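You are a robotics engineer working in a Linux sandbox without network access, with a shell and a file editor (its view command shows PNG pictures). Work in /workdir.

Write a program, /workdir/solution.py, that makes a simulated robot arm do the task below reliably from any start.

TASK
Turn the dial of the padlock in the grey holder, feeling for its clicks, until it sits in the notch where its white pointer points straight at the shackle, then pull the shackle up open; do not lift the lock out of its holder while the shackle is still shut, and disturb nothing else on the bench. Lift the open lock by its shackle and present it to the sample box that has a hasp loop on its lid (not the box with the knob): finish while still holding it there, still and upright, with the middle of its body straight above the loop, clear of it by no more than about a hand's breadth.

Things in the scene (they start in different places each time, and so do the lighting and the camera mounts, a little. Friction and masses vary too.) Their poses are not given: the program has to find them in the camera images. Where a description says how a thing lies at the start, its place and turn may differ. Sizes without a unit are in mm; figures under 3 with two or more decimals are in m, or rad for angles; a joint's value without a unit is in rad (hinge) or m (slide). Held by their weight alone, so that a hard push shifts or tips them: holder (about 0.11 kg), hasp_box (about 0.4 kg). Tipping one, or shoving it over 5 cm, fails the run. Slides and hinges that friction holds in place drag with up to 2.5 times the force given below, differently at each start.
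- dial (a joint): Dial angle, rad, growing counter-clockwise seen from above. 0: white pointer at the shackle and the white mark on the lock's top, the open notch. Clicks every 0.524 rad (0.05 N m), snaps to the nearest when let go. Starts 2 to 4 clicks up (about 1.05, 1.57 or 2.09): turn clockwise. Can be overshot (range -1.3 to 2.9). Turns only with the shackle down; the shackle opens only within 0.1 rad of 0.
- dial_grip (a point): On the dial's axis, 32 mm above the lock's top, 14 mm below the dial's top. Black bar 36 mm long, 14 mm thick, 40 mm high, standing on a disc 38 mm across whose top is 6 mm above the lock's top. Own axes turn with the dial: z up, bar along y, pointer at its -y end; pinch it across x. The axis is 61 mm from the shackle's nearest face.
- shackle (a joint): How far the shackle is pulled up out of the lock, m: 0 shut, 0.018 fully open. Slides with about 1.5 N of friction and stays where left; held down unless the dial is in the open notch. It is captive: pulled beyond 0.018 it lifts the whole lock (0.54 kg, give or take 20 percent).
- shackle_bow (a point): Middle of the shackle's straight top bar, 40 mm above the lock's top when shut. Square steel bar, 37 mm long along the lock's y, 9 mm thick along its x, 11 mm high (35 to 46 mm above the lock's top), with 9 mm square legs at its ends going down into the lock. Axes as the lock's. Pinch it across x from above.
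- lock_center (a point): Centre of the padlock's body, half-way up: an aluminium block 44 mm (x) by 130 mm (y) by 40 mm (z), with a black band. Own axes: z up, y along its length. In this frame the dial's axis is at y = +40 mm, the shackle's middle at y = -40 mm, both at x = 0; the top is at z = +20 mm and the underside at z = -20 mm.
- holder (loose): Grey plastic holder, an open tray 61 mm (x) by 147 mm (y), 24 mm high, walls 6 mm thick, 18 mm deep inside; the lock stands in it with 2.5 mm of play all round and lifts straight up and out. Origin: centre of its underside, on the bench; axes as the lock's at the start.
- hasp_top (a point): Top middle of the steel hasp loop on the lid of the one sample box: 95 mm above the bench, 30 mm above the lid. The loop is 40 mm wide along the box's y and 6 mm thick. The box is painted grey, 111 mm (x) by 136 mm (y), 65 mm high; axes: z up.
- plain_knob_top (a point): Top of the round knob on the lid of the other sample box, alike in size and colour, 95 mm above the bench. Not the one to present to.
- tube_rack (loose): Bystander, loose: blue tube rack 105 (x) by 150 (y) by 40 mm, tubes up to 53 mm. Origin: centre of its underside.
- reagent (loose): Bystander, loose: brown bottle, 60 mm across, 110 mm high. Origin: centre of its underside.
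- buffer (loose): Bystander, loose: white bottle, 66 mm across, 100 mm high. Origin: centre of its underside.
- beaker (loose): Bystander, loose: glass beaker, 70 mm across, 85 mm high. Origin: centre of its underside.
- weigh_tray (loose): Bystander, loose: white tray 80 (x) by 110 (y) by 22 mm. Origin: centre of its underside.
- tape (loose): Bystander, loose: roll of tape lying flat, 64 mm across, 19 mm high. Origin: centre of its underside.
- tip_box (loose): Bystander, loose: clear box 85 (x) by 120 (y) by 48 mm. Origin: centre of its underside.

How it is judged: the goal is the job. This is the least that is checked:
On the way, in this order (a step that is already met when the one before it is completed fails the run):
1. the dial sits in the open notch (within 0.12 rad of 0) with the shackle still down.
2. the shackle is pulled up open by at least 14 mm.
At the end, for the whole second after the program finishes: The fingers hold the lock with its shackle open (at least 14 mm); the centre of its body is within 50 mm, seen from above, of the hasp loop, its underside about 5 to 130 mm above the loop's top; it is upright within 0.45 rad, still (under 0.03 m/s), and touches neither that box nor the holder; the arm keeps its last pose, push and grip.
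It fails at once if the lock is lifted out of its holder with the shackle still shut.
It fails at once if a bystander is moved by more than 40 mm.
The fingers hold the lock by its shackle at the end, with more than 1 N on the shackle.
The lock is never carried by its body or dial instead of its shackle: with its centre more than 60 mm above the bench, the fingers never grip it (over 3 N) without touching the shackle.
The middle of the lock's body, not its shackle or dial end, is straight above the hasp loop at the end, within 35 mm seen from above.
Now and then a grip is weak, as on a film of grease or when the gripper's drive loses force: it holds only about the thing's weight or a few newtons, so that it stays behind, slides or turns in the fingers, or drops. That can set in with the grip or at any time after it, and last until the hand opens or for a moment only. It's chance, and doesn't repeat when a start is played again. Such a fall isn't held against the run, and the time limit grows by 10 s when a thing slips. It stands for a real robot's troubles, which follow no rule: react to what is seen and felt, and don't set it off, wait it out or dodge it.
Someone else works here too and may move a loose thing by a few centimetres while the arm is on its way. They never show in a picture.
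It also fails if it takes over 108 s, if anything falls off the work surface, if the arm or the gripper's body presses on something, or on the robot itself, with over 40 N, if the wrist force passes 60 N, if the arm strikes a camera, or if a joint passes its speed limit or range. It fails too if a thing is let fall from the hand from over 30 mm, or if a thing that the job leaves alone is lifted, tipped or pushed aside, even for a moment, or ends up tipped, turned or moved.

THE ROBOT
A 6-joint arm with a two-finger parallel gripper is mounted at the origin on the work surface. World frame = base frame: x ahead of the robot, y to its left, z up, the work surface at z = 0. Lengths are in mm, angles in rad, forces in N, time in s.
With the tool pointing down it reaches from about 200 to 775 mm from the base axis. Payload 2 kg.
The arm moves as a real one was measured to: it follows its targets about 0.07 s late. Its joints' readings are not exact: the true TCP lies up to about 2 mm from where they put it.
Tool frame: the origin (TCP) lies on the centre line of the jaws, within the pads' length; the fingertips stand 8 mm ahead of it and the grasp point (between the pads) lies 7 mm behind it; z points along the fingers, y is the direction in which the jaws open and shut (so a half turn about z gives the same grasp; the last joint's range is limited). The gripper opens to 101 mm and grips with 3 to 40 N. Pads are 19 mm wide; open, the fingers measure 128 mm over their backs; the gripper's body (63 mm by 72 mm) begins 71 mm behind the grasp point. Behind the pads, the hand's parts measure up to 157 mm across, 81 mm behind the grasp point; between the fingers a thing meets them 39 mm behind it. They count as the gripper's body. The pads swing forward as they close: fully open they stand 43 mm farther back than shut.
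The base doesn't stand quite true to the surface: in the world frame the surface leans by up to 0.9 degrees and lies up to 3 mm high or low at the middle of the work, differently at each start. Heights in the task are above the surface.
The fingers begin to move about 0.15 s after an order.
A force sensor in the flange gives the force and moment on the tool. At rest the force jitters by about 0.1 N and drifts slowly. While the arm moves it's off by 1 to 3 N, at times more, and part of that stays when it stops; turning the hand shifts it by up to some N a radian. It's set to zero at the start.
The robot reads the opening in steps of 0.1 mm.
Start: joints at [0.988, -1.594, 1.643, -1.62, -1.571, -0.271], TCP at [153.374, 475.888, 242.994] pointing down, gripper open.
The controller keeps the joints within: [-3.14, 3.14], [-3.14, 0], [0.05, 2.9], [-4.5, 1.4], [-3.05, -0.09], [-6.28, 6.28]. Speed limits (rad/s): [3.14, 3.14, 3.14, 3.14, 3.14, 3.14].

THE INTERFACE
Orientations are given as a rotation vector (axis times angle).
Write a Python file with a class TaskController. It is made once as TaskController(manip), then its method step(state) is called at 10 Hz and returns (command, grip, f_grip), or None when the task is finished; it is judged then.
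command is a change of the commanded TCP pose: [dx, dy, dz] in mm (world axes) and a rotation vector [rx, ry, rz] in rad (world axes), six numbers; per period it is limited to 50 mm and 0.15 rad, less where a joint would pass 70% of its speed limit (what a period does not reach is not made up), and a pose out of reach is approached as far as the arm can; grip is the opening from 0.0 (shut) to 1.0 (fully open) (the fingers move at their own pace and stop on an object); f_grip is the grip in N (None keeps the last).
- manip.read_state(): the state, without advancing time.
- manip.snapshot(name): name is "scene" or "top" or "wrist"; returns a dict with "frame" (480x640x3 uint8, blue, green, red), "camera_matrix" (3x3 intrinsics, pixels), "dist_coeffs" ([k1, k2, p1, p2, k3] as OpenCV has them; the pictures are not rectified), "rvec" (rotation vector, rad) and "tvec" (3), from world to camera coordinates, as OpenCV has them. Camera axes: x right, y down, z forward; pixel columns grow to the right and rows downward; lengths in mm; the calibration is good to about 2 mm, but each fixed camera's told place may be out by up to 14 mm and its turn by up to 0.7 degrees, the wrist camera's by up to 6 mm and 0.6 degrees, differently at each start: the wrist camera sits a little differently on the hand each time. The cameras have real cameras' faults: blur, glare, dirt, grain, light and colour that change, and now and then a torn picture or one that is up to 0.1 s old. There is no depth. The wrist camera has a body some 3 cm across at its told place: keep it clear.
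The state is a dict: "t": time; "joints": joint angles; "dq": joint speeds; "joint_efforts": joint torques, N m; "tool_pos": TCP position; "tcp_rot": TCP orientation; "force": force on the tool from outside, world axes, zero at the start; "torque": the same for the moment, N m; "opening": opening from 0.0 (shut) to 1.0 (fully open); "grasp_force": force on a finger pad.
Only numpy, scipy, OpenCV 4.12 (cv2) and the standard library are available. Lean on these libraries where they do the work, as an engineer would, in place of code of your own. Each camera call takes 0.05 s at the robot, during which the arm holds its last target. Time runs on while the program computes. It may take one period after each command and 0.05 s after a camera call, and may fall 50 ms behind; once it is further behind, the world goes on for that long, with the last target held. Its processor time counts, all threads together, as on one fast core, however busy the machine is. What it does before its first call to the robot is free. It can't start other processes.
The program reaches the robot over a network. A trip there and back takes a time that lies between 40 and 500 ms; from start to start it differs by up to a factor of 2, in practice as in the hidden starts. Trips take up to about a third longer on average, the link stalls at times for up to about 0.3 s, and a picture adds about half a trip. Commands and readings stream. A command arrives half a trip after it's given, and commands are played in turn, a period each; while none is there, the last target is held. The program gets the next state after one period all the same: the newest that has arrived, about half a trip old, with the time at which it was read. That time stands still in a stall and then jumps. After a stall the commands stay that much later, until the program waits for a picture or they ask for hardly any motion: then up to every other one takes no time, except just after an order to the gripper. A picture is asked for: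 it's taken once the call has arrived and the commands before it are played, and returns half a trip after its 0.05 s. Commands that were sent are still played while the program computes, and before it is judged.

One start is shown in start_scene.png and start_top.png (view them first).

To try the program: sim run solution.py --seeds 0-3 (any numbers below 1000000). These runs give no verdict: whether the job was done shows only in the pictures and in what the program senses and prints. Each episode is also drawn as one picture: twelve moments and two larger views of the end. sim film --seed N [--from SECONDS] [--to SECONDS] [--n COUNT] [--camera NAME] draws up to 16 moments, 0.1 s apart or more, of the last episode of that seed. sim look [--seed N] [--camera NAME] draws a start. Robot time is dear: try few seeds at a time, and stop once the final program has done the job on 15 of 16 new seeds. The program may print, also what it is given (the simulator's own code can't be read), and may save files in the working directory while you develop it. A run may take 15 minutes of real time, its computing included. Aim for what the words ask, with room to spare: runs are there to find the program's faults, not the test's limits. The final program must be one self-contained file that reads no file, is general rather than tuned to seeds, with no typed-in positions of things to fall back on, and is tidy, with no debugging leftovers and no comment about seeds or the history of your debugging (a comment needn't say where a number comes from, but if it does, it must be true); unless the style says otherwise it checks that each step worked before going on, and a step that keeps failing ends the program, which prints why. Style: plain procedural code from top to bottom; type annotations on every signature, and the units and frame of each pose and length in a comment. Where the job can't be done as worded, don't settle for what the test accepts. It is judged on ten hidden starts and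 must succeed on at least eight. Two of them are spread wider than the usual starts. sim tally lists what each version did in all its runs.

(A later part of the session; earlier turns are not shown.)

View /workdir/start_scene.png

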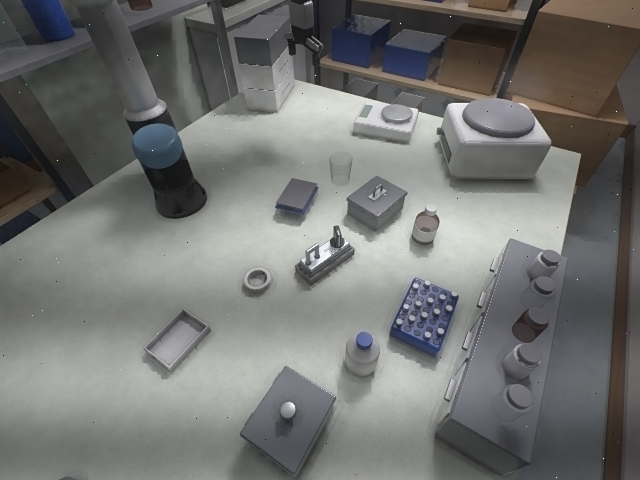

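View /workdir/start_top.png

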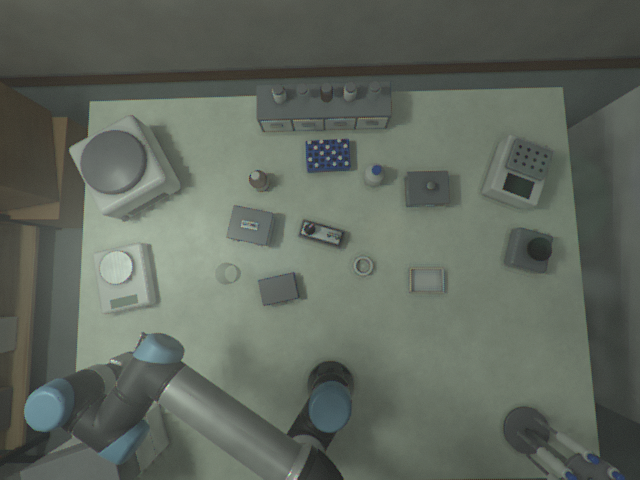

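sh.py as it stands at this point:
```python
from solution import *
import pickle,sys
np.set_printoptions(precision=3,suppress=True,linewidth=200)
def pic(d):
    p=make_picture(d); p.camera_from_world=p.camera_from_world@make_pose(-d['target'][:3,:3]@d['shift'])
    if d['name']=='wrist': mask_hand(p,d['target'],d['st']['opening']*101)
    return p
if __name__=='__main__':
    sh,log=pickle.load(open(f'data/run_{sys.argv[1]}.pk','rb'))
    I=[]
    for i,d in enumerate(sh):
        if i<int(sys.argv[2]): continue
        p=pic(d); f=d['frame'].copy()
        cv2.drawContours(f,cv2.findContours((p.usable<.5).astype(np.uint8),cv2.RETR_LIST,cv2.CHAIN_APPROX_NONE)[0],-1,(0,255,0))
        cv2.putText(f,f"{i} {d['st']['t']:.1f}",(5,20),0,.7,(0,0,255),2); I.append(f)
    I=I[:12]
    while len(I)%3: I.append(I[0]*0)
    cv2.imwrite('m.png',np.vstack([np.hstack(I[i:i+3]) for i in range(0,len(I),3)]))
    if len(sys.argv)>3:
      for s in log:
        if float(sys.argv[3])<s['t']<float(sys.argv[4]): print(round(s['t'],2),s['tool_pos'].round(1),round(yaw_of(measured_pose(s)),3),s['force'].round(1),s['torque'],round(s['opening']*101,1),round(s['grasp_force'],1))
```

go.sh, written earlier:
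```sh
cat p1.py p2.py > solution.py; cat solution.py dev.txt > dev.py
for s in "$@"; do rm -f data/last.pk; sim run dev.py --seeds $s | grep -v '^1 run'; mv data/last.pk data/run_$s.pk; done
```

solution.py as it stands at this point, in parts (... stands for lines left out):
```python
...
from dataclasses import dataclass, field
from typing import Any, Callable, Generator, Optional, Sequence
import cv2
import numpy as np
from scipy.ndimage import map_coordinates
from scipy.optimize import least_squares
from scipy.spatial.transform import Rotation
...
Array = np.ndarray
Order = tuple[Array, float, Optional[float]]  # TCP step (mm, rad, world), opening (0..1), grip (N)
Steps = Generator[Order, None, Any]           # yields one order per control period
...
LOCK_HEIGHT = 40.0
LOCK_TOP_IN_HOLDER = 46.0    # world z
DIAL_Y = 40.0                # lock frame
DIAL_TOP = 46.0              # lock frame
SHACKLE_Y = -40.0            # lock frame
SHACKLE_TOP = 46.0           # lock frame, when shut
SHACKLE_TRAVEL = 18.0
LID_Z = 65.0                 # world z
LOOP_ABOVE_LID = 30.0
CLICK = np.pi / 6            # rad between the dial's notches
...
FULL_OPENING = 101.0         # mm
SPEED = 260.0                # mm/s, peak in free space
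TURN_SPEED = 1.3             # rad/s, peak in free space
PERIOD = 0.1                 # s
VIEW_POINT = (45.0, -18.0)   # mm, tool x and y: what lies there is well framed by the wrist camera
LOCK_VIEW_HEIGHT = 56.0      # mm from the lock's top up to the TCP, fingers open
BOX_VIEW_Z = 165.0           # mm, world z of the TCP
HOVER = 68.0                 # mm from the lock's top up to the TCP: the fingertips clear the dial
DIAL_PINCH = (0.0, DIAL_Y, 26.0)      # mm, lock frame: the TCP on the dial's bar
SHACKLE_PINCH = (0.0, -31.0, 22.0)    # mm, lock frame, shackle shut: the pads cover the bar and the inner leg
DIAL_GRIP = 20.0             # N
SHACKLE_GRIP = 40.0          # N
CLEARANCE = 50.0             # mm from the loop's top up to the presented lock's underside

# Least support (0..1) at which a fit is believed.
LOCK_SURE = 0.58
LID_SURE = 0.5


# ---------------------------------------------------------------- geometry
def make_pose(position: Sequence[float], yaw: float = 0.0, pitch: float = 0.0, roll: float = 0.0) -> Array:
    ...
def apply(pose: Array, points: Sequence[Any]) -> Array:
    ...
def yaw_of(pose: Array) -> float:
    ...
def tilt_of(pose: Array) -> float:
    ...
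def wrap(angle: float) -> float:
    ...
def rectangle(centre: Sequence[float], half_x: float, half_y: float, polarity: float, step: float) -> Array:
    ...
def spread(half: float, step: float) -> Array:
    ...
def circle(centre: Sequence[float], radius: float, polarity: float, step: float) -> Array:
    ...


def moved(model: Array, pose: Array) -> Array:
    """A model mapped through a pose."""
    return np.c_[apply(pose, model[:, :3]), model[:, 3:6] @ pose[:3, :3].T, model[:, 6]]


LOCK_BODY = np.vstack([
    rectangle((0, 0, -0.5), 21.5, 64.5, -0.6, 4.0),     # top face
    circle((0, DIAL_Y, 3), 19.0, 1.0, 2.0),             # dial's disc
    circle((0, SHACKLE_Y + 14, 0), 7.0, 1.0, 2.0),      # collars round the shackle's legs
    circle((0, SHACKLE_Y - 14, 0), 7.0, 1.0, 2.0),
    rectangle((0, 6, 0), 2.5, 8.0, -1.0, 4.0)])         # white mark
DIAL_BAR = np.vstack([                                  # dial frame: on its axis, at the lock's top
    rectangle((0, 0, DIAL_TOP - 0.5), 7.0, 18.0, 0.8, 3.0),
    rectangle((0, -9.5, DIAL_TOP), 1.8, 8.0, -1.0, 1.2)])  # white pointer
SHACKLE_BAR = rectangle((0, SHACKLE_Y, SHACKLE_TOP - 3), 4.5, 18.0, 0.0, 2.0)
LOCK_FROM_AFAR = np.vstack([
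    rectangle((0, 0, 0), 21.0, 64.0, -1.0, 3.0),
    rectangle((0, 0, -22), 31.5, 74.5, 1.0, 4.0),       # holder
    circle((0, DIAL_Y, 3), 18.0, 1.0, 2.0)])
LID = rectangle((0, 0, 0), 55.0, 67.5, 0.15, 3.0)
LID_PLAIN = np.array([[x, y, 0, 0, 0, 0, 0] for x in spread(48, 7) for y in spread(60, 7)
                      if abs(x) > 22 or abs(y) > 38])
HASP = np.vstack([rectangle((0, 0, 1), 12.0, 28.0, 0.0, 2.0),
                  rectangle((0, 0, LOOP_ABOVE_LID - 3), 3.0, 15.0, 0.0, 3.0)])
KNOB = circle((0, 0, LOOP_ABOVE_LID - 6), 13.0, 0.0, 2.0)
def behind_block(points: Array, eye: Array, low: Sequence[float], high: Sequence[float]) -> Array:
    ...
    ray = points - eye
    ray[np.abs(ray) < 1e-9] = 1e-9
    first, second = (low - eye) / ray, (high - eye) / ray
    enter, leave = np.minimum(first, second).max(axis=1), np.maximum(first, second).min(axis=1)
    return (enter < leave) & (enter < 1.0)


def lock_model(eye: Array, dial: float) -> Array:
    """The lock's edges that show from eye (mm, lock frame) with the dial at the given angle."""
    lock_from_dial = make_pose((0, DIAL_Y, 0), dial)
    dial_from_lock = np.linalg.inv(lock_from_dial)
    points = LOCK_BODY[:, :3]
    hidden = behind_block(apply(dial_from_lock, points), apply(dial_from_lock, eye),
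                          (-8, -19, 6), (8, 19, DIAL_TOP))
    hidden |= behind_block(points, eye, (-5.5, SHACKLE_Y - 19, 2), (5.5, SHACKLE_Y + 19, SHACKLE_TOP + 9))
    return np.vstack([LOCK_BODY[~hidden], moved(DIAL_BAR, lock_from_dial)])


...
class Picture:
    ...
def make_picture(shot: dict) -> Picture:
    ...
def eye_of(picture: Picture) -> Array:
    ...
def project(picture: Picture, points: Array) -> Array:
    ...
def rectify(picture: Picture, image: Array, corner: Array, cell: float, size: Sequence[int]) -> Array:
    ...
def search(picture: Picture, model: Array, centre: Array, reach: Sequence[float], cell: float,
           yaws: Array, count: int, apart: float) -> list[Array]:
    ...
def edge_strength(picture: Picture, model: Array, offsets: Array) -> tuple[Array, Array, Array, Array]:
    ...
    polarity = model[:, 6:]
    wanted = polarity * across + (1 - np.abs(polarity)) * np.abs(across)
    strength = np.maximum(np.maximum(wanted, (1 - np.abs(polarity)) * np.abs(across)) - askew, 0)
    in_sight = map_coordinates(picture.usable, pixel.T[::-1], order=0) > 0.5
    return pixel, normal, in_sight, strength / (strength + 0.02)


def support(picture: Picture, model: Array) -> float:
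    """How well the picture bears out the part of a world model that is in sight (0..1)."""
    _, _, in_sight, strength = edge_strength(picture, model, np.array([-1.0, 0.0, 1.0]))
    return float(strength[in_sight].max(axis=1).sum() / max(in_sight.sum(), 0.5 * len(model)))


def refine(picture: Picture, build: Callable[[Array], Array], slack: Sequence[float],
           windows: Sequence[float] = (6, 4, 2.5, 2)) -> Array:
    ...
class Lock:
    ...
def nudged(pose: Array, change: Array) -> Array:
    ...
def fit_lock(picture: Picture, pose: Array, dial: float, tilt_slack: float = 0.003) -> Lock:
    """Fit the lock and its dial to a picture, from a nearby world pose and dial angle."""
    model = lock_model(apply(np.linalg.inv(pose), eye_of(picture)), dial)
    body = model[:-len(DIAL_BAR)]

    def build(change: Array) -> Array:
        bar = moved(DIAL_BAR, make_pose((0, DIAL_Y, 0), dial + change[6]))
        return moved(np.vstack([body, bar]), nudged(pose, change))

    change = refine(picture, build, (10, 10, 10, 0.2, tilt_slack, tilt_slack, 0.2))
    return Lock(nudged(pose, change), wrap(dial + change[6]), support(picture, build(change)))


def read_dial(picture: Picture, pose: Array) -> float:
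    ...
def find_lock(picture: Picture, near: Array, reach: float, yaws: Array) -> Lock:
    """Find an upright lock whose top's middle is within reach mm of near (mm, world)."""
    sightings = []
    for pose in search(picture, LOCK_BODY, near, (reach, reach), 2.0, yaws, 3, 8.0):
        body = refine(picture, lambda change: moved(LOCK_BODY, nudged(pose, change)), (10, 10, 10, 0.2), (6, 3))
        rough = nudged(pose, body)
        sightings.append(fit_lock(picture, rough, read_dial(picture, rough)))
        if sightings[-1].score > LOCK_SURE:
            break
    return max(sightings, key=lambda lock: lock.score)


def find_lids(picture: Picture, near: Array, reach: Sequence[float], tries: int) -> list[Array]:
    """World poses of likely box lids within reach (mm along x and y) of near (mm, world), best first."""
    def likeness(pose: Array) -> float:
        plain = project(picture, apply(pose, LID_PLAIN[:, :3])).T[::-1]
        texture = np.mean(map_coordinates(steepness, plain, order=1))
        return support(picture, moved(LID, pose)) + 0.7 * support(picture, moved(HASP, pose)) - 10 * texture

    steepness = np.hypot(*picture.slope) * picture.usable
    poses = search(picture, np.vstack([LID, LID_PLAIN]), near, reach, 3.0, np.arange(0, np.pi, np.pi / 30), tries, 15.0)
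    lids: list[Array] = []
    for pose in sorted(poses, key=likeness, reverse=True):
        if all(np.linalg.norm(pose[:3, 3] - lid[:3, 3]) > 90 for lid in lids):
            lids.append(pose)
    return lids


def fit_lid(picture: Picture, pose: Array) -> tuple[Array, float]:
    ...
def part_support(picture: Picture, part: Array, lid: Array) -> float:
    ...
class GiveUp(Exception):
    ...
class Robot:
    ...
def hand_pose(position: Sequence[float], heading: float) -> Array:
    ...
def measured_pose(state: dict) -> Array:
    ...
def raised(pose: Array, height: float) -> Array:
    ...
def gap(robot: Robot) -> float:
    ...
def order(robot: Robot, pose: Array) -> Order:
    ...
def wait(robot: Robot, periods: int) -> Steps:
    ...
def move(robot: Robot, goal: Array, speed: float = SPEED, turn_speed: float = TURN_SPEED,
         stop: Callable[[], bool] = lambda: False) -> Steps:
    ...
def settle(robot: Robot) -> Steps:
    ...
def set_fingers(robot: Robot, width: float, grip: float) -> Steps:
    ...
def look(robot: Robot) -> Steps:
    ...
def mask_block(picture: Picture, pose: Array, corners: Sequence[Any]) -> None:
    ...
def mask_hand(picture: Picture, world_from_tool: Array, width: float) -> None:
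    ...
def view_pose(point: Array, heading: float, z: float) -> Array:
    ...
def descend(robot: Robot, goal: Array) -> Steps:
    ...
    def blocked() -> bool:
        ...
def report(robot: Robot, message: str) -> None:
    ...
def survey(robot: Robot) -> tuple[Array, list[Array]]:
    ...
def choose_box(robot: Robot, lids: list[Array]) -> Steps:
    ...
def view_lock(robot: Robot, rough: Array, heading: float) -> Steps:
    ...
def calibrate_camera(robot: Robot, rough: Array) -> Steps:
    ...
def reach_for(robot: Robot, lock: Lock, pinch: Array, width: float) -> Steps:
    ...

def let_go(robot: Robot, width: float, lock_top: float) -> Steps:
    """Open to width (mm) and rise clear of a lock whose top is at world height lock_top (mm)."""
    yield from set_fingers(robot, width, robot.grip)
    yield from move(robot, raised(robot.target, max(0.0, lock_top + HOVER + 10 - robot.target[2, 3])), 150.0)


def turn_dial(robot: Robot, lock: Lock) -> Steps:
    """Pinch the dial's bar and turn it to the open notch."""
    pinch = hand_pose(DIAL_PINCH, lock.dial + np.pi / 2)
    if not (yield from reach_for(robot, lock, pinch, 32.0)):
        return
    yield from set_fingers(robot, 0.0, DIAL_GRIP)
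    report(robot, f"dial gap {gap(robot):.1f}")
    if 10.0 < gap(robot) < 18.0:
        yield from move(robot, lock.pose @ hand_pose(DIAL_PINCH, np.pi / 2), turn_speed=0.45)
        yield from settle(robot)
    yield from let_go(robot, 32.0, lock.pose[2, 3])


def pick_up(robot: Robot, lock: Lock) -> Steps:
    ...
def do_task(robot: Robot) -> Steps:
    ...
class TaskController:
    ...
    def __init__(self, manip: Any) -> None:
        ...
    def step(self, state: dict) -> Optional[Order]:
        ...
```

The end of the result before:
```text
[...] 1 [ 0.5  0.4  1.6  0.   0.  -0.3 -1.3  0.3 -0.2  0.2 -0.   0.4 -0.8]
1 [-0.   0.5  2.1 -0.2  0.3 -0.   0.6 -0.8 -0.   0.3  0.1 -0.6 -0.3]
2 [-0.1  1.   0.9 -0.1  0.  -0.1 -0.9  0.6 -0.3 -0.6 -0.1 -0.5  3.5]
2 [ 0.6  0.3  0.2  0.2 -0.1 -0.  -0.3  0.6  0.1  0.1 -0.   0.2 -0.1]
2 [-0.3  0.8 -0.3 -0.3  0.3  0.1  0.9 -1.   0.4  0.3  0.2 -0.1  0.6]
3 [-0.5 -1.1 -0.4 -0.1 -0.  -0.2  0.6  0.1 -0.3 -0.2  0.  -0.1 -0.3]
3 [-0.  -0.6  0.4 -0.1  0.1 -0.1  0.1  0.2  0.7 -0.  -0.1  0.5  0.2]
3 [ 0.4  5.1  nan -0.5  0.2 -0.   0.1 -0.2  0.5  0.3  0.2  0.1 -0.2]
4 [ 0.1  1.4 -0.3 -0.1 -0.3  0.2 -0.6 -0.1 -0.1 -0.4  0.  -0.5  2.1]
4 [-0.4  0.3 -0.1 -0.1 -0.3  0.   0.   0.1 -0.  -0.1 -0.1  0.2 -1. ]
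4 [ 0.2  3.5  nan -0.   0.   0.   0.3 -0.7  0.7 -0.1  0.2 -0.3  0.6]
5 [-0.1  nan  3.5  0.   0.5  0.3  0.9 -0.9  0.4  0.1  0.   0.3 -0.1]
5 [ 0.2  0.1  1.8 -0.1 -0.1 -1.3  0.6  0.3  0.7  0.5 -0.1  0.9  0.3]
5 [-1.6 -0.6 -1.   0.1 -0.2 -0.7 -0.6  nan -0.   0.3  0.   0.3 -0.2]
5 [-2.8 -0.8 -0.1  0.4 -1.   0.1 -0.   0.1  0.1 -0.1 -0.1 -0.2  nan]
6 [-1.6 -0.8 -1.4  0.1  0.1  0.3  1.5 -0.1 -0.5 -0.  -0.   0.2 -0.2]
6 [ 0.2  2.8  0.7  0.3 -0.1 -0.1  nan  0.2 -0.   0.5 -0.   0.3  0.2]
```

```bash
cd /workdir; python3 - <<'E'
s=open('p1.py').read()
a=s.index("LOCK_BODY = np.vstack(["); b=s.index("LOCK_FROM_AFAR =")
s=s[:a]+'''LOCK_MARKS = np.vstack([
    circle((0, DIAL_Y, 5), 18.4, 1.0, 2.0),             # dial's disc
    circle((0, SHACKLE_Y + 14, 0), 6.8, 1.0, 1.2),      # collars round the shackle's legs
    circle((0, SHACKLE_Y - 14, 0), 6.8, 1.0, 1.2),
    rectangle((0, 6, 0), 2.5, 8.0, -1.0, 3.0)])         # white mark
LOCK_OUTLINE = rectangle((0, 0, -0.5), 22.0, 64.0, -0.6, 4.0)
LOCK_BODY = np.vstack([LOCK_MARKS, LOCK_OUTLINE[::3]])  # the outline is rounded and glints: it counts for less
DIAL_BAR = np.vstack([                                  # dial frame: on its axis, at the lock's top
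    rectangle((0, 0, DIAL_TOP), 6.5, 17.5, 0.8, 4.0),
    rectangle((0, -9, DIAL_TOP + 0.5), 1.8, 7.7, -1.0, 1.2)])  # white pointer
SHACKLE_BAR = rectangle((0, SHACKLE_Y, SHACKLE_TOP - 3), 4.5, 18.0, 0.0, 1.5)
'''+s[b:]
s=s.replace('''    for pose in search(picture, LOCK_BODY, near, (reach, reach), 2.0, yaws, 3, 8.0):
        body = refine(picture, lambda change: moved(LOCK_BODY, nudged(pose, change)), (10, 10, 10, 0.2), (6, 3))
''','''    model = np.vstack([LOCK_MARKS, LOCK_OUTLINE])
    for pose in search(picture, model, near, (reach, reach), 2.0, yaws, 3, 8.0):
        body = refine(picture, lambda change: moved(model, nudged(pose, change)), (10, 10, 10, 0.2), (6, 3))
''')
s=s.replace('''def find_lids(''','''def find_held_lock(picture: Picture, world_from_tool: Array, tool_from_lock: Array) -> Lock:
    """Find the lock in the fingers; from tool_from_lock it may have slid down or swung about the pads."""
    best = fit_lock(picture, world_from_tool @ tool_from_lock, 0.0, 0.1)
    if best.score > LOCK_SURE + 0.08:
        return best
    guesses = [world_from_tool @ make_pose((0, 0, slide - 7), 0.0, -swing) @ make_pose((0, 0, 7)) @ tool_from_lock
               for slide in np.arange(-18, 25, 6) for swing in np.arange(0, 0.7, 0.05)]
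    guesses.sort(key=lambda pose: -support(picture, moved(lock_model(eye_of(picture), pose, 0.0), pose), 4.0))
    return max([best] + [fit_lock(picture, pose, 0.0, 0.1) for pose in guesses[:4]], key=lambda lock: lock.score)


def find_lids(''')
s=s.replace('''def lock_model(eye: Array, dial: float) -> Array:
    """The lock's edges that show from eye (mm, lock frame) with the dial at the given angle."""
''','''def lock_model(world_eye: Array, pose: Array, dial: float) -> Array:
    """The edges (lock frame) that a lock at this world pose and dial angle shows from world_eye (mm)."""
    eye = apply(np.linalg.inv(pose), world_eye)
''')
s=s.replace("lock_model(apply(np.linalg.inv(pose), eye_of(picture)), dial)","lock_model(eye_of(picture), pose, dial)")
s=s.replace('''def support(picture: Picture, model: Array) -> float:
    """How well the picture bears out the part of a world model that is in sight (0..1)."""
    _, _, in_sight, strength = edge_strength(picture, model, np.array([-1.0, 0.0, 1.0]))''','''def support(picture: Picture, model: Array, leeway: float = 1.0) -> float:
    """How well the picture bears out a world model, as far as it is in sight, within leeway pixels (0..1)."""
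    _, _, in_sight, strength = edge_strength(picture, model, np.arange(-leeway, leeway + 0.1))''')
open('p1.py','w').write(s)

s=open('p2.py').read()
a=s.index("def turn_dial("); b=s.index("class TaskController")
s=s[:a]+'''def turn_one_click(robot: Robot, goal: Array) -> Steps:
    """Turn the hand to a world pose one notch on; returns the size (N m) of the click that was felt.

    The dial resists as it leaves a notch and then pulls into the next one.
    """
    start, samples = robot.target, []
    way = np.sign(wrap(yaw_of(goal) - yaw_of(start)))
    for steps in (move(robot, goal, turn_speed=0.7), settle(robot)):
        for step in steps:
            yield step
            turned = way * wrap(yaw_of(measured_pose(robot.state)) - yaw_of(start))
            samples.append((turned, -way * robot.state["torque"][2]))
    turned, resisting = np.array(samples).T
    leaving = turned < CLICK / 2
    return resisting[leaving].max() - resisting[~leaving].min() if 0 < leaving.sum() < len(turned) else 0.0


def turn_dial(robot: Robot, lock: Lock) -> Steps:
    """Pinch the dial's bar and turn it click by click towards the open notch, as long as clicks are felt."""
    if not (yield from reach_for(robot, lock, hand_pose(DIAL_PINCH, lock.dial + np.pi / 2), 32.0)):
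        return
    yield from set_fingers(robot, 0.0, DIAL_GRIP)
    if 10.0 < gap(robot) < 18.0:
        notch = round(lock.dial / CLICK)
        while True:
            notch -= np.sign(notch)
            click = yield from turn_one_click(robot, lock.pose @ hand_pose(DIAL_PINCH, notch * CLICK + np.pi / 2))
            report(robot, f"turned to notch {notch}: click of {click:.3f} N m")
            if notch == 0 or click < LEAST_CLICK:
                break
    else:
        report(robot, f"the fingers closed to {gap(robot):.1f} mm, not on the dial's bar")
    yield from let_go(robot, 32.0, lock.pose[2, 3])


def holding(robot: Robot) -> bool:
    """Whether the fingers are as far apart as the shackle is thick."""
    return 5.0 < gap(robot) < 13.0


def see_in_hand(robot: Robot, tool_from_lock: Array) -> Steps:
    """Look at the lock in the fingers; returns the picture and its tool_from_lock, or None for that if unseen."""
    for _ in range(2):
        picture = yield from look(robot)
        lock = find_held_lock(picture, robot.target, tool_from_lock)
        seen = np.linalg.inv(robot.target) @ lock.pose
        report(robot, f"in hand {seen[:3, 3].round(1)} tilt {tilt_of(lock.pose):.2f} dial {lock.dial:.2f} match {lock.score:.2f} gap {gap(robot):.1f}")
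        if lock.score > LOCK_SURE or not holding(robot):
            break
    return picture, seen if lock.score > LOCK_SURE and holding(robot) else None


def pull_open(robot: Robot, lock: Lock) -> Steps:
    """Pinch the shackle, pull it open and take the lock's weight; returns tool_from_lock, or None."""
    pinch = hand_pose(SHACKLE_PINCH, np.pi / 2)
    if not (yield from reach_for(robot, lock, pinch, 28.0)):
        return None
    yield from set_fingers(robot, 0.0, SHACKLE_GRIP)
    _, gripped = yield from see_in_hand(robot, np.linalg.inv(pinch))
    yield from move(robot, raised(robot.target, 11.0), 40.0)
    _, pulled = yield from see_in_hand(robot, make_pose((0, 0, 11)) @ gripped)
    yield from move(robot, raised(robot.target, 17.0), 40.0)
    _, lifted = yield from see_in_hand(robot, make_pose((0, 0, 18)) @ gripped)
    return lifted


def present(robot: Robot, lid: Array, tool_from_lock: Array) -> Steps:
    """Carry the lock to above the loop."""
    def dropped() -> bool:
        return not holding(robot)

    def goal(offset: Array) -> Array:
        place = (*(lid[:2, 3] + offset), LID_Z + LOOP_ABOVE_LID + CLEARANCE + LOCK_HEIGHT)
        return robot.target + np.pad((place - (robot.target @ tool_from_lock)[:3, 3])[:, None], ((0, 1), (3, 0)))

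    if not (yield from move(robot, raised(robot.target, goal(np.zeros(2))[2, 3] - robot.target[2, 3]), 150.0, stop=dropped)):
        return False
    side = robot.target[:2, 1] * -np.sign(robot.target[:2, 1] @ lid[:2, 3])
    for offset in (115 * side, 0 * side):
        if not (yield from move(robot, goal(offset), 200.0, stop=dropped)):
            return False
        picture, seen = yield from see_in_hand(robot, tool_from_lock)
        if seen is None:
            return False
        tool_from_lock = seen
        mask_block(picture, robot.target @ seen, [(x, y, z) for x in (-24, 24) for y in (-67, 67) for z in (0, -40)])
        new, score = max((fit_lid(picture, pose) for pose in [lid] + find_lids(picture, lid[:3, 3], (60, 60), 3)), key=lambda fit: fit[1])
        report(robot, f"lid {new[:3, 3].round(1)} {score:.2f}")
        if score > LID_SURE:
            lid = new
    return True


def do_task(robot: Robot) -> Steps:
    """The whole job, from top to bottom."""
    rough, lids = survey(robot)
    lid = yield from choose_box(robot, lids)
    lock = yield from calibrate_camera(robot, rough)
    for _ in range(4):
        if abs(lock.dial) > 0.1:
            yield from turn_dial(robot, lock)
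        else:
            tool_from_lock = yield from pull_open(robot, lock)
            if tool_from_lock is not None:
                if (yield from present(robot, lid, tool_from_lock)):
                    return
            yield from wait(robot, 10)
            yield from look(robot)
            return
        lock = yield from view_lock(robot, lock.pose, yaw_of(lock.pose) + np.pi / 2)


'''+s[b:]
open('p2.py','w').write(s)
s=open('p1.py').read()
s=s.replace("SHACKLE_GRIP = 40.0          # N\n","SHACKLE_GRIP = 40.0          # N\nLEAST_CLICK = 0.025          # N m\n")
open('p1.py','w').write(s)
E
cat p1.py p2.py > solution.py; python3 ba.py | head -8; bash go.sh 2 3 9 27 
```

```text
[np.float64(45.7), np.float64(46.6), np.float64(44.9)]
seed 2: ran (53.19 s, 0.9 s of it while the program computed)
  peaks (forces smoothed over 0.04 s; joint_speed as a share of its limit): {'wrist_N': 6.31, 'joint_speed': 0.54}; upsets: ['hasp_box was moved 19 mm at 4.9 s']
  printed:
      5.6 s  lid at [ 501. -383.]: match 0.71, hasp 0.60, knob 0.19
      8.5 s  lock at [598.8 -51.3  43.3], yaw -0.07, dial 1.08, match 0.69
     11.1 s  lock at [593.7 -57.9  44.2], yaw -0.07, dial 1.05, match 0.69
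     13.6 s  lock at [600.  -63.2  42.6], yaw -0.08, dial 1.05, match 0.70
     13.6 s  wrist camera is off by [ 5.8 -1.2 -2.6] mm, misfit 0.1 mm
     16.4 s  hover drift 0.9 [-0.8  0.3  2.5] match 0.69
     21.1 s  turned to notch 1: click of 0.010 N m
     23.7 s  lock at [581.1 -51.   46. ], yaw -0.57, dial 1.05, match 0.74
     26.3 s  hover drift 1.1 [-0.9  0.7  2.2] match 0.73
     30.9 s  turned to notch 1: click of 0.133 N m
     32.4 s  turned to notch 0: click of 0.111 N m
     34.9 s  lock at [581.1 -51.   46.5], yaw -0.58, dial 0.00, match 0.74
     37.0 s  hover drift 0.2 [-0.2 -0.1  0.3] match 0.76
     40.4 s  in hand [30.9 -0.3 21.8] tilt 0.01 dial 0.01 match 0.77 gap 8.1
     41.9 s  in hand [30.9 -0.5 32.5] tilt 0.01 dial 0.01 match 0.78 gap 7.9
     43.6 s  in hand [30.6 -0.6 41. ] tilt 0.01 dial 0.01 match 0.77 gap 7.9
     47.7 s  in hand [30.9 -0.6 40.6] tilt 0.01 dial 0.01 match 0.73 gap 7.9
     47.7 s  lid [ 507.  -383.5   55.6] 0.64
     51.2 s  in hand [30.7 -0.1 40.6] tilt 0.01 dial 0.01 match 0.72 gap 7.9
     51.2 s  lid [ 504.7 -378.3   63. ] 0.69
seed 2 drawn, picture: /workdir/pics/film_8_2.png
seed 3: ran (58.8 s, 0.72 s of it while the program computed)
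  peaks (forces smoothed over 0.04 s; joint_speed as a share of its limit): {'wrist_N': 6.88, 'joint_speed': 0.43}; upsets: ['hasp_box was moved 25 mm at 5.7 s']
  printed:
      3.3 s  lid at [457. 363.]: match 0.72, hasp 0.22, knob 0.79
      7.1 s  lid at [ 602. -236.]: match 0.68, hasp 0.65, knob 0.29
     10.6 s  lock at [ 433.6 -114.4   44.3], yaw 0.10, dial 2.15, match 0.76
     13.2 s  lock at [ 432.8 -113.9   42.7], yaw 0.09, dial 2.13, match 0.77
     15.8 s  lock at [ 432.6 -115.3   43.3], yaw 0.10, dial 2.10, match 0.80
     15.8 s  wrist camera is off by [ 0.5  0.5 -2.6] mm, misfit 0.2 mm
     19.7 s  hover drift 0.6 [ 0.1  0.6 -0.2] match 0.77
     24.3 s  turned to notch 3: click of 0.118 N m
     25.8 s  turned to notch 2: click of 0.110 N m
     27.3 s  turned to notch 1: click of 0.098 N m
     28.8 s  turned to notch 0: click of 0.053 N m
     31.5 s  lock at [ 414.7 -112.8   43.8], yaw -0.39, dial 0.52, match 0.78
     33.9 s  hover drift 0.2 [ 0.2 -0.1  1.5] match 0.79
     38.6 s  turned to notch 0: click of 0.112 N m
     41.3 s  lock at [ 414.8 -112.7   44.7], yaw -0.39, dial -0.01, match 0.77
     43.5 s  hover drift 0.3 [-0.3  0.1  1.2] match 0.76
     46.9 s  in hand [31.3  0.4 20.4] tilt 0.00 dial 0.01 match 0.75 gap 8.1
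     48.4 s  in hand [31.2  0.1 31.7] tilt 0.00 dial 0.01 match 0.75 gap 7.9
     50.1 s  in hand [31.  -0.3 39.6] tilt 0.01 dial 0.01 match 0.77 gap 7.9
     54.7 s  in hand [30.8  0.1 39.4] tilt 0.01 dial 0.02 match 0.75 gap 7.9
     54.7 s  lid [ 605.6 -241.8   58.6] 0.69
     56.8 s  in hand [30.8  0.1 39.9] tilt 0.01 dial 0.01 match 0.73 gap 7.9
     56.8 s  lid [ 603.  -237.1   62.9] 0.69
seed 3 drawn, picture: /workdir/pics/film_9_3.png
seed 9: ran (43.05 s, 0.65 s of it while the program computed)
  peaks (forces smoothed over 0.04 s; joint_speed as a share of its limit): {'wrist_N': 6.39, 'joint_speed': 0.54}; upsets: ['hasp_box was moved 22 mm at 6.1 s']
  printed:
      3.2 s  lid at [482. 338.]: match 0.72, hasp 0.25, knob 0.81
      6.9 s  lid at [ 433. -350.]: match 0.66, hasp 0.66, knob 0.28
      9.9 s  lock at [623.9  11.3  45.1], yaw 0.58, dial 1.09, match 0.68
     12.3 s  lock at [626.3   8.8  45.8], yaw 0.59, dial 1.06, match 0.74
     14.7 s  lock at [628.7  10.7  44.4], yaw 0.59, dial 1.04, match 0.71
     14.7 s  wrist camera is off by [ 0.3 -2.3 -0.9] mm, misfit 0.2 mm
     17.9 s  hover drift 0.6 [-0.6  0.1  1.3] match 0.70
     22.2 s  turned to notch 1: click of 0.137 N m
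     23.7 s  turned to notch 0: click of 0.125 N m
     26.3 s  lock at [624.5   9.5  44.1], yaw 0.53, dial 0.01, match 0.71
     28.4 s  hover drift 0.0 [-0.   0.   1.6] match 0.74
     31.4 s  in hand [30.5 -0.  20.6] tilt 0.01 dial 0.01 match 0.71 gap 7.9
     32.7 s  in hand [30.7 -0.2 31.8] tilt 0.01 dial 0.01 match 0.72 gap 7.9
     34.3 s  in hand [30.7 -0.5 39.2] tilt 0.01 dial 0.01 match 0.71 gap 7.9
     39.4 s  in hand [30.7 -0.2 39.4] tilt 0.01 dial 0.01 match 0.73 gap 7.9
     39.4 s  lid [ 431.6 -349.4   70. ] 0.62
     41.1 s  in hand [30.8 -0.3 39.3] tilt 0.01 dial 0.01 match 0.69 gap 7.9
     41.1 s  lid [ 433.  -348.6   68.4] 0.70
seed 9 drawn, picture: /workdir/pics/film_10_9.png
seed 27: ran (42.94 s, 0.57 s of it while the program computed)
  peaks (forces smoothed over 0.04 s; joint_speed as a share of its limit): {'wrist_N': 7.26, 'joint_speed': 0.41}; upsets: ['hasp_box was moved 32 mm at 2.3 s']
  printed:
      3.5 s  lid at [565. 412.]: match 0.66, hasp 0.67, knob 0.30
      7.0 s  lock at [ 646.4 -141.5   45.3], yaw -0.39, dial 1.09, match 0.76
      9.7 s  lock at [ 648.2 -146.2   44.7], yaw -0.39, dial 1.05, match 0.78
     12.2 s  lock at [ 653.  -144.2   45.3], yaw -0.39, dial 1.05, match 0.77
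     12.2 s  wrist camera is off by [ 0.6 -3.6 -0.8] mm, misfit 0.1 mm
     14.9 s  hover drift 0.4 [0.3 0.3 0.1] match 0.76
     19.2 s  turned to notch 1: click of 0.110 N m
     20.7 s  turned to notch 0: click of 0.130 N m
     23.3 s  lock at [ 648.9 -143.4   44.1], yaw -0.40, dial -0.00, match 0.77
     25.4 s  hover drift 0.3 [0.1 0.2 1.5] match 0.78
     28.6 s  in hand [31.2  0.1 20.3] tilt 0.01 dial 0.01 match 0.79 gap 7.9
     30.1 s  in hand [31.1 -0.  31.5] tilt 0.01 dial 0.02 match 0.79 gap 7.9
     33.4 s  in hand [31.2 -0.  38.7] tilt 0.00 dial 0.02 match 0.79 gap 7.9
     39.2 s  in hand [31.3  0.3 38.1] tilt 0.01 dial 0.02 match 0.80 gap 7.9
     39.2 s  lid [565.3 413.1  63.7] 0.70
     41.0 s  in hand [31.2  0.4 38.6] tilt 0.00 dial 0.02 match 0.76 gap 7.9
     41.0 s  lid [560.1 413.8  63.5] 0.66
seed 27 drawn, picture: /workdir/pics/film_11_27.png
Traceback (most recent call last):
  File "/workdir/ba.py", line 29, in <module>
    m=lock_model(apply(np.linalg.inv(l.pose),eye_of(p)),l.dial); V.append((k,p,t,l,m[:-len(DIAL_BAR)]))
TypeError: lock_model() missing 1 required positional argument: 'dial'
```

```bash
cd /workdir; python3 sh.py 2 3 18.5 21.6;echo; python3 sh.py 2 3 28.5 32.9; echo; python3 sh.py 3 3 22 29.3
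```

```text
18.52 [602.2 -17.4  74.3] 2.544 [-0.3  2.  -0.6] [-0.017  0.006  0.021] 32.0 0.0
18.64 [602.1 -17.4  71.9] 2.544 [-0.2  1.8  0.2] [-0.013  0.01   0.014] 32.0 0.0
18.75 [602.2 -17.4  71.2] 2.544 [-0.2  1.4  0.2] [-0.015 -0.001  0.022] 32.0 0.0
18.86 [602.2 -17.4  71.2] 2.544 [-0.2  1.8  0.5] [-0.018  0.008  0.022] 32.0 0.0
18.97 [602.2 -17.4  71.2] 2.544 [-0.2  1.9  0.3] [-0.013  0.008  0.017] 32.0 0.0
18.97 [602.2 -17.4  71.2] 2.544 [-0.2  1.9  0.3] [-0.013  0.008  0.017] 32.0 0.0
19.16 [602.2 -17.4  71.2] 2.544 [-0.4  1.8  0.2] [-0.01   0.004  0.02 ] 32.0 0.0
19.25 [602.2 -17.4  71.2] 2.544 [-0.3  1.8  0.2] [-0.02  -0.009  0.018] 29.0 0.0
19.37 [602.2 -17.4  71.2] 2.544 [-0.2  1.6  0.4] [-0.018  0.019  0.015] 14.3 0.2
19.46 [602.3 -17.5  71.4] 2.544 [-0.2  1.5  1.5] [-0.011  0.025  0.012] 13.5 17.8
19.56 [602.3 -17.5  71.4] 2.544 [-0.4  1.6  1.4] [-0.001  0.024  0.007] 13.5 17.8
19.66 [602.3 -17.5  71.4] 2.544 [-0.3  1.5  1.6] [-0.005  0.018  0.011] 13.5 17.8
19.76 [602.3 -17.5  71.4] 2.544 [-0.4  1.4  1.9] [-0.01   0.02   0.006] 13.5 17.8
19.87 [602.3 -17.5  71.4] 2.544 [-0.5  1.7  1.5] [-0.012  0.023  0.006] 13.5 17.8
19.95 [602.3 -17.5  71.4] 2.544 [-0.2  1.4  1.5] [-0.003  0.023  0.01 ] 13.5 17.8
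20.06 [602.3 -17.5  71.4] 2.541 [-0.5  1.5  1.6] [-0.012  0.018  0.036] 13.5 17.8
20.15 [602.3 -17.5  71.4] 2.527 [0.4 1.3 0.8] [-0.006 -0.193  0.089] 13.5 17.8
20.25 [602.3 -17.5  71.4] 2.491 [0.7 1.5 1.2] [ 0.006 -0.2    0.097] 13.5 17.8
20.35 [602.3 -17.5  71.4] 2.436 [0.7 0.8 1. ] [-0.017 -0.215  0.104] 13.5 17.9
20.47 [602.3 -17.5  71.4] 2.361 [0.6 1.4 1.3] [-0.051 -0.194  0.095] 13.5 17.9
20.56 [602.3 -17.5  71.4] 2.301 [0.8 1.3 1.4] [-0.08 -0.18  0.1 ] 13.5 17.9
20.67 [602.3 -17.5  71.4] 2.229 [1.  1.  1.5] [-0.099 -0.162  0.095] 13.5 17.9
20.74 [602.3 -17.5  71.4] 2.18 [0.6 0.9 1.7] [-0.127 -0.163  0.103] 13.5 17.9
20.87 [602.3 -17.5  71.4] 2.102 [ 0.6 -0.2  1.4] [-0.144 -0.134  0.098] 13.5 17.9
20.95 [602.3 -17.5  71.4] 2.061 [0.8 0.3 1.6] [-0.15  -0.117  0.094] 13.5 18.0
21.07 [602.3 -17.5  71.4] 2.028 [0.6 0.8 1.7] [-0.159 -0.111  0.101] 13.5 18.0
21.13 [602.3 -17.5  71.4] 2.021 [0.6 0.4 1.6] [-0.17  -0.119  0.097] 13.5 18.0
21.26 [602.3 -17.5  71.4] 2.019 [0.7 0.4 1.7] [-0.167 -0.118  0.108] 13.5 18.0
21.37 [602.3 -17.5  71.4] 2.019 [0.5 0.4 1.4] [-0.167 -0.111  0.107] 13.5 18.0
21.47 [602.3 -17.5  71.4] 2.019 [0.6 0.5 1.5] [-0.175 -0.12   0.104] 13.5 18.0
21.57 [602.3 -17.5  71.4] 2.019 [0.7 0.4 1.6] [-0.165 -0.12   0.111] 13.5 18.0

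28.54 [602.6 -17.6  72.4] 2.045 [0.3 0.9 0.4] [-0.023  0.003  0.015] 32.0 0.0
28.64 [602.6 -17.6  72.4] 2.045 [0.3 0.7 0.5] [-0.021  0.005  0.008] 32.0 0.0
28.74 [602.6 -17.6  72.5] 2.045 [0.3 0.9 0.6] [-0.024 -0.005  0.008] 32.0 0.0
28.83 [602.6 -17.6  72.5] 2.045 [0.3 0.9 0.5] [-0.028  0.     0.007] 31.5 0.0
28.94 [602.6 -17.6  72.5] 2.045 [-0.1  1.   0.2] [-0.027  0.003  0.015] 18.5 0.0
29.04 [602.7 -17.6  72.6] 2.045 [-0.1  0.6  2. ] [-0.112  0.097  0.02 ] 13.5 17.9
29.13 [602.7 -17.6  72.6] 2.045 [-0.2  0.6  1.9] [-0.097  0.106  0.009] 13.5 17.9
29.24 [602.7 -17.6  72.6] 2.045 [-0.4  0.6  1.8] [-0.101  0.099  0.016] 13.5 17.9
29.32 [602.7 -17.6  72.6] 2.045 [-0.1  0.5  1.8] [-0.097  0.095  0.014] 13.5 17.9
29.43 [602.7 -17.6  72.6] 2.045 [-0.3  0.7  1.8] [-0.095  0.101  0.019] 13.5 17.9
29.54 [602.7 -17.6  72.6] 2.045 [-0.2  1.   1.8] [-0.1    0.098  0.019] 13.5 17.9
29.62 [602.7 -17.6  72.6] 2.044 [-0.1  0.2  1.7] [-0.102  0.093  0.038] 13.5 17.9
29.74 [602.7 -17.6  72.6] 2.03 [0.  0.6 1.6] [-0.173  0.004  0.103] 13.5 17.8
29.84 [602.7 -17.7  72.6] 1.996 [0.2 0.2 0.8] [-0.217 -0.112  0.101] 13.5 17.8
29.93 [602.7 -17.7  72.6] 1.948 [ 0.  -0.4  0.6] [-0.232 -0.077  0.074] 13.5 17.8
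30.02 [602.7 -17.7  72.6] 1.889 [ 0.1 -0.5  1. ] [-0.231 -0.063  0.06 ] 13.5 17.8
30.14 [602.7 -17.7  72.6] 1.813 [-0.   0.4  1.5] [-0.224 -0.031  0.034] 13.5 17.8
30.23 [602.7 -17.7  72.6] 1.759 [-0.2  0.5  1.5] [-0.227 -0.011  0.014] 13.5 17.8
30.33 [602.7 -17.7  72.6] 1.688 [-0.1 -0.3  1.9] [-0.212  0.004  0.007] 13.5 17.8
30.41 [602.7 -17.7  72.6] 1.639 [0.  0.1 1.5] [-0.207  0.021 -0.003] 13.5 17.8
30.53 [602.7 -17.7  72.6] 1.57 [-0.1 -0.1  1.1] [-0.231  0.06  -0.026] 13.5 17.9
30.63 [602.7 -17.7  72.6] 1.537 [-0.7 -0.5  1.5] [-0.263  0.074 -0.03 ] 13.5 17.9
30.63 [602.7 -17.7  72.6] 1.537 [-0.7 -0.5  1.5] [-0.263  0.074 -0.03 ] 13.5 17.9
30.63 [602.7 -17.7  72.6] 1.537 [-0.7 -0.5  1.5] [-0.263  0.074 -0.03 ] 13.5 17.9
30.93 [602.7 -17.7  72.6] 1.522 [ 0.  -0.5  1.5] [-0.288  0.084 -0.003] 13.5 17.8
31.02 [602.7 -17.7  72.6] 1.522 [-0.  -0.8  1.5] [-0.284  0.082  0.002] 13.5 17.8
31.13 [602.7 -17.7  72.6] 1.522 [ 0.2 -0.6  1.5] [-0.287  0.083 -0.004] 13.5 17.8
31.22 [602.7 -17.7  72.6] 1.522 [-0.2 -0.4  1.4] [-0.284  0.079  0.011] 13.5 17.8
31.31 [602.7 -17.7  72.6] 1.518 [ 0.3 -0.6  1.7] [-0.295  0.071  0.023] 13.5 17.8
31.39 [602.7 -17.7  72.6] 1.505 [ 0.2 -0.5  1.6] [-0.309  0.098  0.069] 13.5 17.8
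31.54 [602.7 -17.7  72.6] 1.444 [-0.2 -1.   1.1] [-0.289 -0.011  0.076] 13.5 17.8
31.62 [602.7 -17.7  72.6] 1.393 [ 0.4 -0.9  1.5] [-0.242  0.007  0.059] 13.5 17.8
31.71 [602.7 -17.7  72.6] 1.348 [ 0.3 -0.6  1.5] [-0.21   0.003  0.045] 13.5 17.8
31.83 [602.7 -17.7  72.6] 1.268 [ 0.4 -0.9  1.2] [-0.199  0.04   0.019] 13.5 17.8
31.93 [602.7 -17.7  72.6] 1.203 [-0.1 -0.7  1.3] [-0.179  0.042  0.003] 13.5 17.9
32.04 [602.7 -17.7  72.6] 1.132 [-0.4 -0.7  1.8] [-0.164  0.074 -0.011] 13.5 17.9
32.14 [602.7 -17.7  72.6] 1.072 [-0.1 -0.7  1.8] [-0.171  0.084 -0.028] 13.5 17.9
32.23 [602.7 -17.7  72.6] 1.031 [-0.4 -0.9  1.9] [-0.215  0.093 -0.033] 13.5 17.9
32.34 [602.7 -17.7  72.6] 1.005 [-0.1 -1.   1.8] [-0.225  0.116 -0.036] 13.5 17.9
32.42 [602.7 -17.7  72.6] 0.999 [-0.4 -1.1  1.6] [-0.237  0.119 -0.018] 13.5 17.9
32.48 [602.7 -17.7  72.6] 0.999 [-0.6 -1.1  1.8] [-0.23   0.109 -0.023] 13.5 17.9
32.64 [602.7 -17.7  72.6] 0.999 [-0.7 -1.1  1.5] [-0.237  0.111 -0.016] 13.5 17.9
32.73 [602.7 -17.7  72.6] 0.999 [-0.7 -1.1  1.8] [-0.228  0.119 -0.019] 13.5 17.9
32.83 [602.7 -17.7  72.6] 0.999 [-0.7 -1.4  1.5] [-0.23   0.111 -0.015] 13.5 17.9

22.03 [429.1 -75.1  71.8] -2.518 [-2.  -1.   0.2] [-0.016  0.04   0.007] 32.0 0.0
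22.11 [429.1 -75.1  71.9] -2.518 [-1.6 -1.3  0.2] [-0.02   0.034  0.006] 32.0 0.0
22.23 [429.1 -75.1  71.9] -2.518 [-1.9 -1.2  0.2] [-0.02   0.033 -0.002] 32.0 0.0
22.32 [429.1 -75.1  71.9] -2.518 [-1.8 -1.3  0.2] [-0.017  0.028  0.004] 32.0 0.0
22.43 [429.1 -75.1  71.9] -2.518 [-2.  -1.1 -0.2] [-0.024  0.028  0.005] 30.8 0.0
22.52 [429.1 -75.1  71.9] -2.518 [-1.8 -1.3  0.3] [-0.022  0.032  0.001] 18.5 0.0
22.59 [429.2 -75.1  72. ] -2.518 [-2.2 -0.4  2.3] [ 0.178  0.17  -0.027] 13.5 17.0
22.7 [429.2 -75.1  72. ] -2.518 [-2.5 -0.4  2.3] [ 0.171  0.142 -0.019] 13.5 17.1
22.82 [429.2 -75.1  72. ] -2.518 [-2.5 -0.5  2.2] [ 0.163  0.145 -0.018] 13.5 17.1
22.89 [429.2 -75.1  72. ] -2.518 [-2.5 -0.3  2.5] [ 0.161  0.145 -0.02 ] 13.5 17.1
23.02 [429.2 -75.1  72. ] -2.518 [-2.2 -0.6  2.3] [ 0.17   0.14  -0.023] 13.5 17.1
23.13 [429.2 -75.1  72. ] -2.518 [-2.5 -0.5  2.2] [ 0.168  0.142 -0.023] 13.5 17.1
23.19 [429.2 -75.1  72. ] -2.518 [-2.3 -0.4  2.2] [ 0.166  0.138 -0.024] 13.5 17.1
23.27 [429.2 -75.1  72. ] -2.523 [-2.1 -0.4  2.2] [0.175 0.123 0.013] 13.5 17.1
23.41 [429.3 -75.1  72. ] -2.553 [-1.  -1.2  0.8] [-0.022 -0.25   0.091] 13.5 17.1
23.5 [429.3 -75.2  72. ] -2.597 [-0.9 -1.4  0.8] [-0.024 -0.183  0.089] 13.5 17.1
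23.62 [429.3 -75.2  72. ] -2.675 [-0.9 -0.6  1.4] [-0.009 -0.109  0.056] 13.5 17.2
23.73 [429.3 -75.2  72. ] -2.746 [-1.6 -0.6  2. ] [ 0.024 -0.037  0.046] 13.5 17.2
23.81 [429.3 -75.2  72. ] -2.795 [-1.8 -0.3  1.7] [ 0.059 -0.022  0.038] 13.5 17.2
23.93 [429.3 -75.1  72. ] -2.877 [-1.5 -0.2  2.3] [0.126 0.024 0.006] 13.5 17.2
24.02 [429.2 -75.1  72. ] -2.932 [-1.5  0.1  2.2] [0.155 0.057 0.003] 13.5 17.2
24.12 [429.2 -75.1  72. ] -2.992 [-2.1  0.4  2.1] [ 0.193  0.066 -0.016] 13.5 17.3
24.23 [429.2 -75.1  72. ] -3.027 [-2.5 -0.   2.2] [ 0.199  0.086 -0.022] 13.5 17.3
24.31 [429.2 -75.1  72. ] -3.04 [-2.3 -0.   2. ] [ 0.197  0.096 -0.027] 13.5 17.3
24.38 [429.2 -75.1  72. ] -3.043 [-2.1  0.2  2.3] [ 0.205  0.093 -0.027] 13.5 17.3
24.53 [429.2 -75.1  72. ] -3.044 [-2.   0.3  2.4] [ 0.207  0.089 -0.023] 13.5 17.3
24.58 [429.2 -75.1  72. ] -3.044 [-2.2  0.2  2.1] [ 0.205  0.085 -0.025] 13.5 17.3
24.73 [429.2 -75.1  72. ] -3.045 [-2.4  0.2  2.1] [ 0.2    0.08  -0.022] 13.5 17.3
24.8 [429.2 -75.1  72. ] -3.051 [-2.2 -0.   2.1] [ 0.201  0.094 -0.016] 13.5 17.3
24.93 [429.2 -75.1  72. ] -3.086 [-1.8  0.2  2.1] [0.225 0.032 0.02 ] 13.5 17.3
25.01 [429.3 -75.1  72. ] -3.127 [-1.1  0.   1.9] [ 0.104 -0.156  0.094] 13.5 17.2
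25.13 [429.3 -75.1  72. ] 3.078 [-1.2  0.2  1.4] [ 0.155 -0.094  0.058] 13.5 17.2
25.23 [429.3 -75.1  72. ] 3.018 [-1.   0.2  1.4] [ 0.209 -0.073  0.051] 13.5 17.2
25.32 [429.3 -75.1  72. ] 2.953 [-1.4  0.3  2.5] [ 0.26  -0.068  0.038] 13.5 17.2
25.42 [429.3 -75.1  72. ] 2.893 [-1.4  0.9  2. ] [ 0.303 -0.067  0.017] 13.5 17.2
25.52 [429.3 -75.1  72. ] 2.822 [-1.2  0.5  2. ] [ 0.352 -0.091  0.01 ] 13.5 17.2
25.6 [429.3 -75.1  72. ] 2.78 [-1.3  0.5  2. ] [ 0.379 -0.107 -0.002] 13.5 17.2
25.72 [429.3 -75.1  72. ] 2.734 [-1.1  0.4  2.4] [ 0.395 -0.111 -0.01 ] 13.5 17.2
25.82 [429.3 -75.1  72. ] 2.718 [-1.1  0.8  2.1] [ 0.382 -0.093 -0.016] 13.5 17.2
25.93 [429.3 -75.1  72. ] 2.716 [-1.   0.6  2.3] [ 0.377 -0.09  -0.014] 13.5 17.2
26.02 [429.3 -75.1  72. ] 2.716 [-1.   0.7  2. ] [ 0.373 -0.099 -0.011] 13.5 17.2
26.13 [429.3 -75.1  72. ] 2.716 [-1.2  0.8  2.3] [ 0.374 -0.096 -0.011] 13.5 17.2
26.23 [429.3 -75.1  72. ] 2.715 [-1.1  0.6  2. ] [ 0.377 -0.083 -0.019] 13.5 17.2
26.32 [429.3 -75.1  72. ] 2.706 [-0.8  0.6  2.1] [ 0.388 -0.085 -0.008] 13.5 17.2
26.42 [429.3 -75.1  72. ] 2.677 [-0.7  0.8  1.7] [ 0.403 -0.096 -0.009] 13.5 17.2
26.49 [429.3 -75.   72. ] 2.642 [-0.8  0.7  1.7] [ 0.365 -0.197  0.098] 13.5 17.2
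26.63 [429.3 -75.1  72. ] 2.554 [-0.8  0.2  1.3] [ 0.174 -0.168  0.087] 13.5 17.2
26.72 [429.3 -75.1  72. ] 2.5 [-0.8 -0.   1.7] [ 0.192 -0.142  0.069] 13.5 17.2
26.82 [429.3 -75.1  72. ] 2.434 [-0.4  0.2  1.7] [ 0.232 -0.162  0.053] 13.5 17.2
26.93 [429.3 -75.1  72. ] 2.363 [-0.6  0.7  1.5] [ 0.267 -0.211  0.041] 13.5 17.1
27.02 [429.3 -75.1  72. ] 2.299 [-0.5  0.2  1.2] [ 0.289 -0.257  0.019] 13.5 17.1
27.1 [429.3 -75.1  72. ] 2.256 [-0.2  0.6  1.1] [ 0.295 -0.281  0.015] 13.5 17.1
27.23 [429.3 -75.1  72. ] 2.209 [-0.2  0.6  1.5] [ 0.302 -0.304 -0.   ] 13.5 17.1
27.3 [429.3 -75.1  72. ] 2.197 [-0.8  0.4  1.1] [ 0.287 -0.306  0.005] 13.5 17.1
27.43 [429.3 -75.1  72. ] 2.192 [-0.4  0.2  1.4] [ 0.284 -0.278 -0.009] 13.5 17.1
27.52 [429.3 -75.1  72. ] 2.192 [-0.7  0.2  1.1] [ 0.281 -0.284 -0.014] 13.5 17.1
27.62 [429.3 -75.1  72. ] 2.192 [-0.5  0.5  1.2] [ 0.288 -0.282 -0.018] 13.5 17.1
27.73 [429.3 -75.1  72. ] 2.191 [-0.5  0.1  1.5] [ 0.273 -0.282 -0.001] 13.5 17.1
27.82 [429.3 -75.1  72. ] 2.182 [-0.6  0.   1.8] [ 0.281 -0.292  0.   ] 13.5 17.1
27.92 [429.3 -75.1  72. ] 2.154 [-0.1  0.6  1.3] [ 0.294 -0.306 -0.006] 13.5 17.1
28.02 [429.3 -75.1  72. ] 2.099 [-0.8  0.5  1.1] [ 0.303 -0.285 -0.01 ] 13.5 17.1
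28.13 [429.3 -75.1  72. ] 2.031 [0.3 0.4 0.7] [ 0.256 -0.321  0.1  ] 13.5 17.3
28.2 [429.3 -75.1  72. ] 1.987 [-0.  -0.2  1. ] [ 0.214 -0.269  0.079] 13.5 17.2
28.32 [429.3 -75.1  72. ] 1.911 [0.1 0.2 1. ] [ 0.203 -0.257  0.066] 13.5 17.2
28.43 [429.3 -75.1  72. ] 1.84 [0.4 0.2 1.6] [ 0.178 -0.27   0.066] 13.5 17.2
28.51 [429.3 -75.1  72. ] 1.786 [0.3 0.9 1.4] [ 0.18  -0.241  0.058] 13.5 17.3
28.61 [429.3 -75.1  72. ] 1.728 [ 0.2 -0.1  0.8] [ 0.169 -0.231  0.047] 13.5 17.3
28.72 [429.3 -75.1  72. ] 1.687 [-0.1  0.1  0.7] [ 0.129 -0.255  0.066] 13.5 17.2
28.82 [429.3 -75.1  72. ] 1.671 [0.  0.3 0.9] [ 0.125 -0.272  0.072] 13.5 17.2
28.92 [429.3 -75.1  72. ] 1.669 [ 0.1 -0.3  0.7] [ 0.118 -0.288  0.079] 13.5 17.2
29.02 [429.3 -75.1  72. ] 1.668 [0.5 0.2 0.7] [ 0.112 -0.289  0.082] 13.5 17.2
29.12 [429.3 -75.1  72. ] 1.668 [ 0.3 -0.1  0.8] [ 0.112 -0.289  0.076] 13.5 17.2
29.2 [429.3 -75.1  72. ] 1.668 [ 0.2 -0.   0.8] [ 0.113 -0.286  0.079] 13.5 17.2
```

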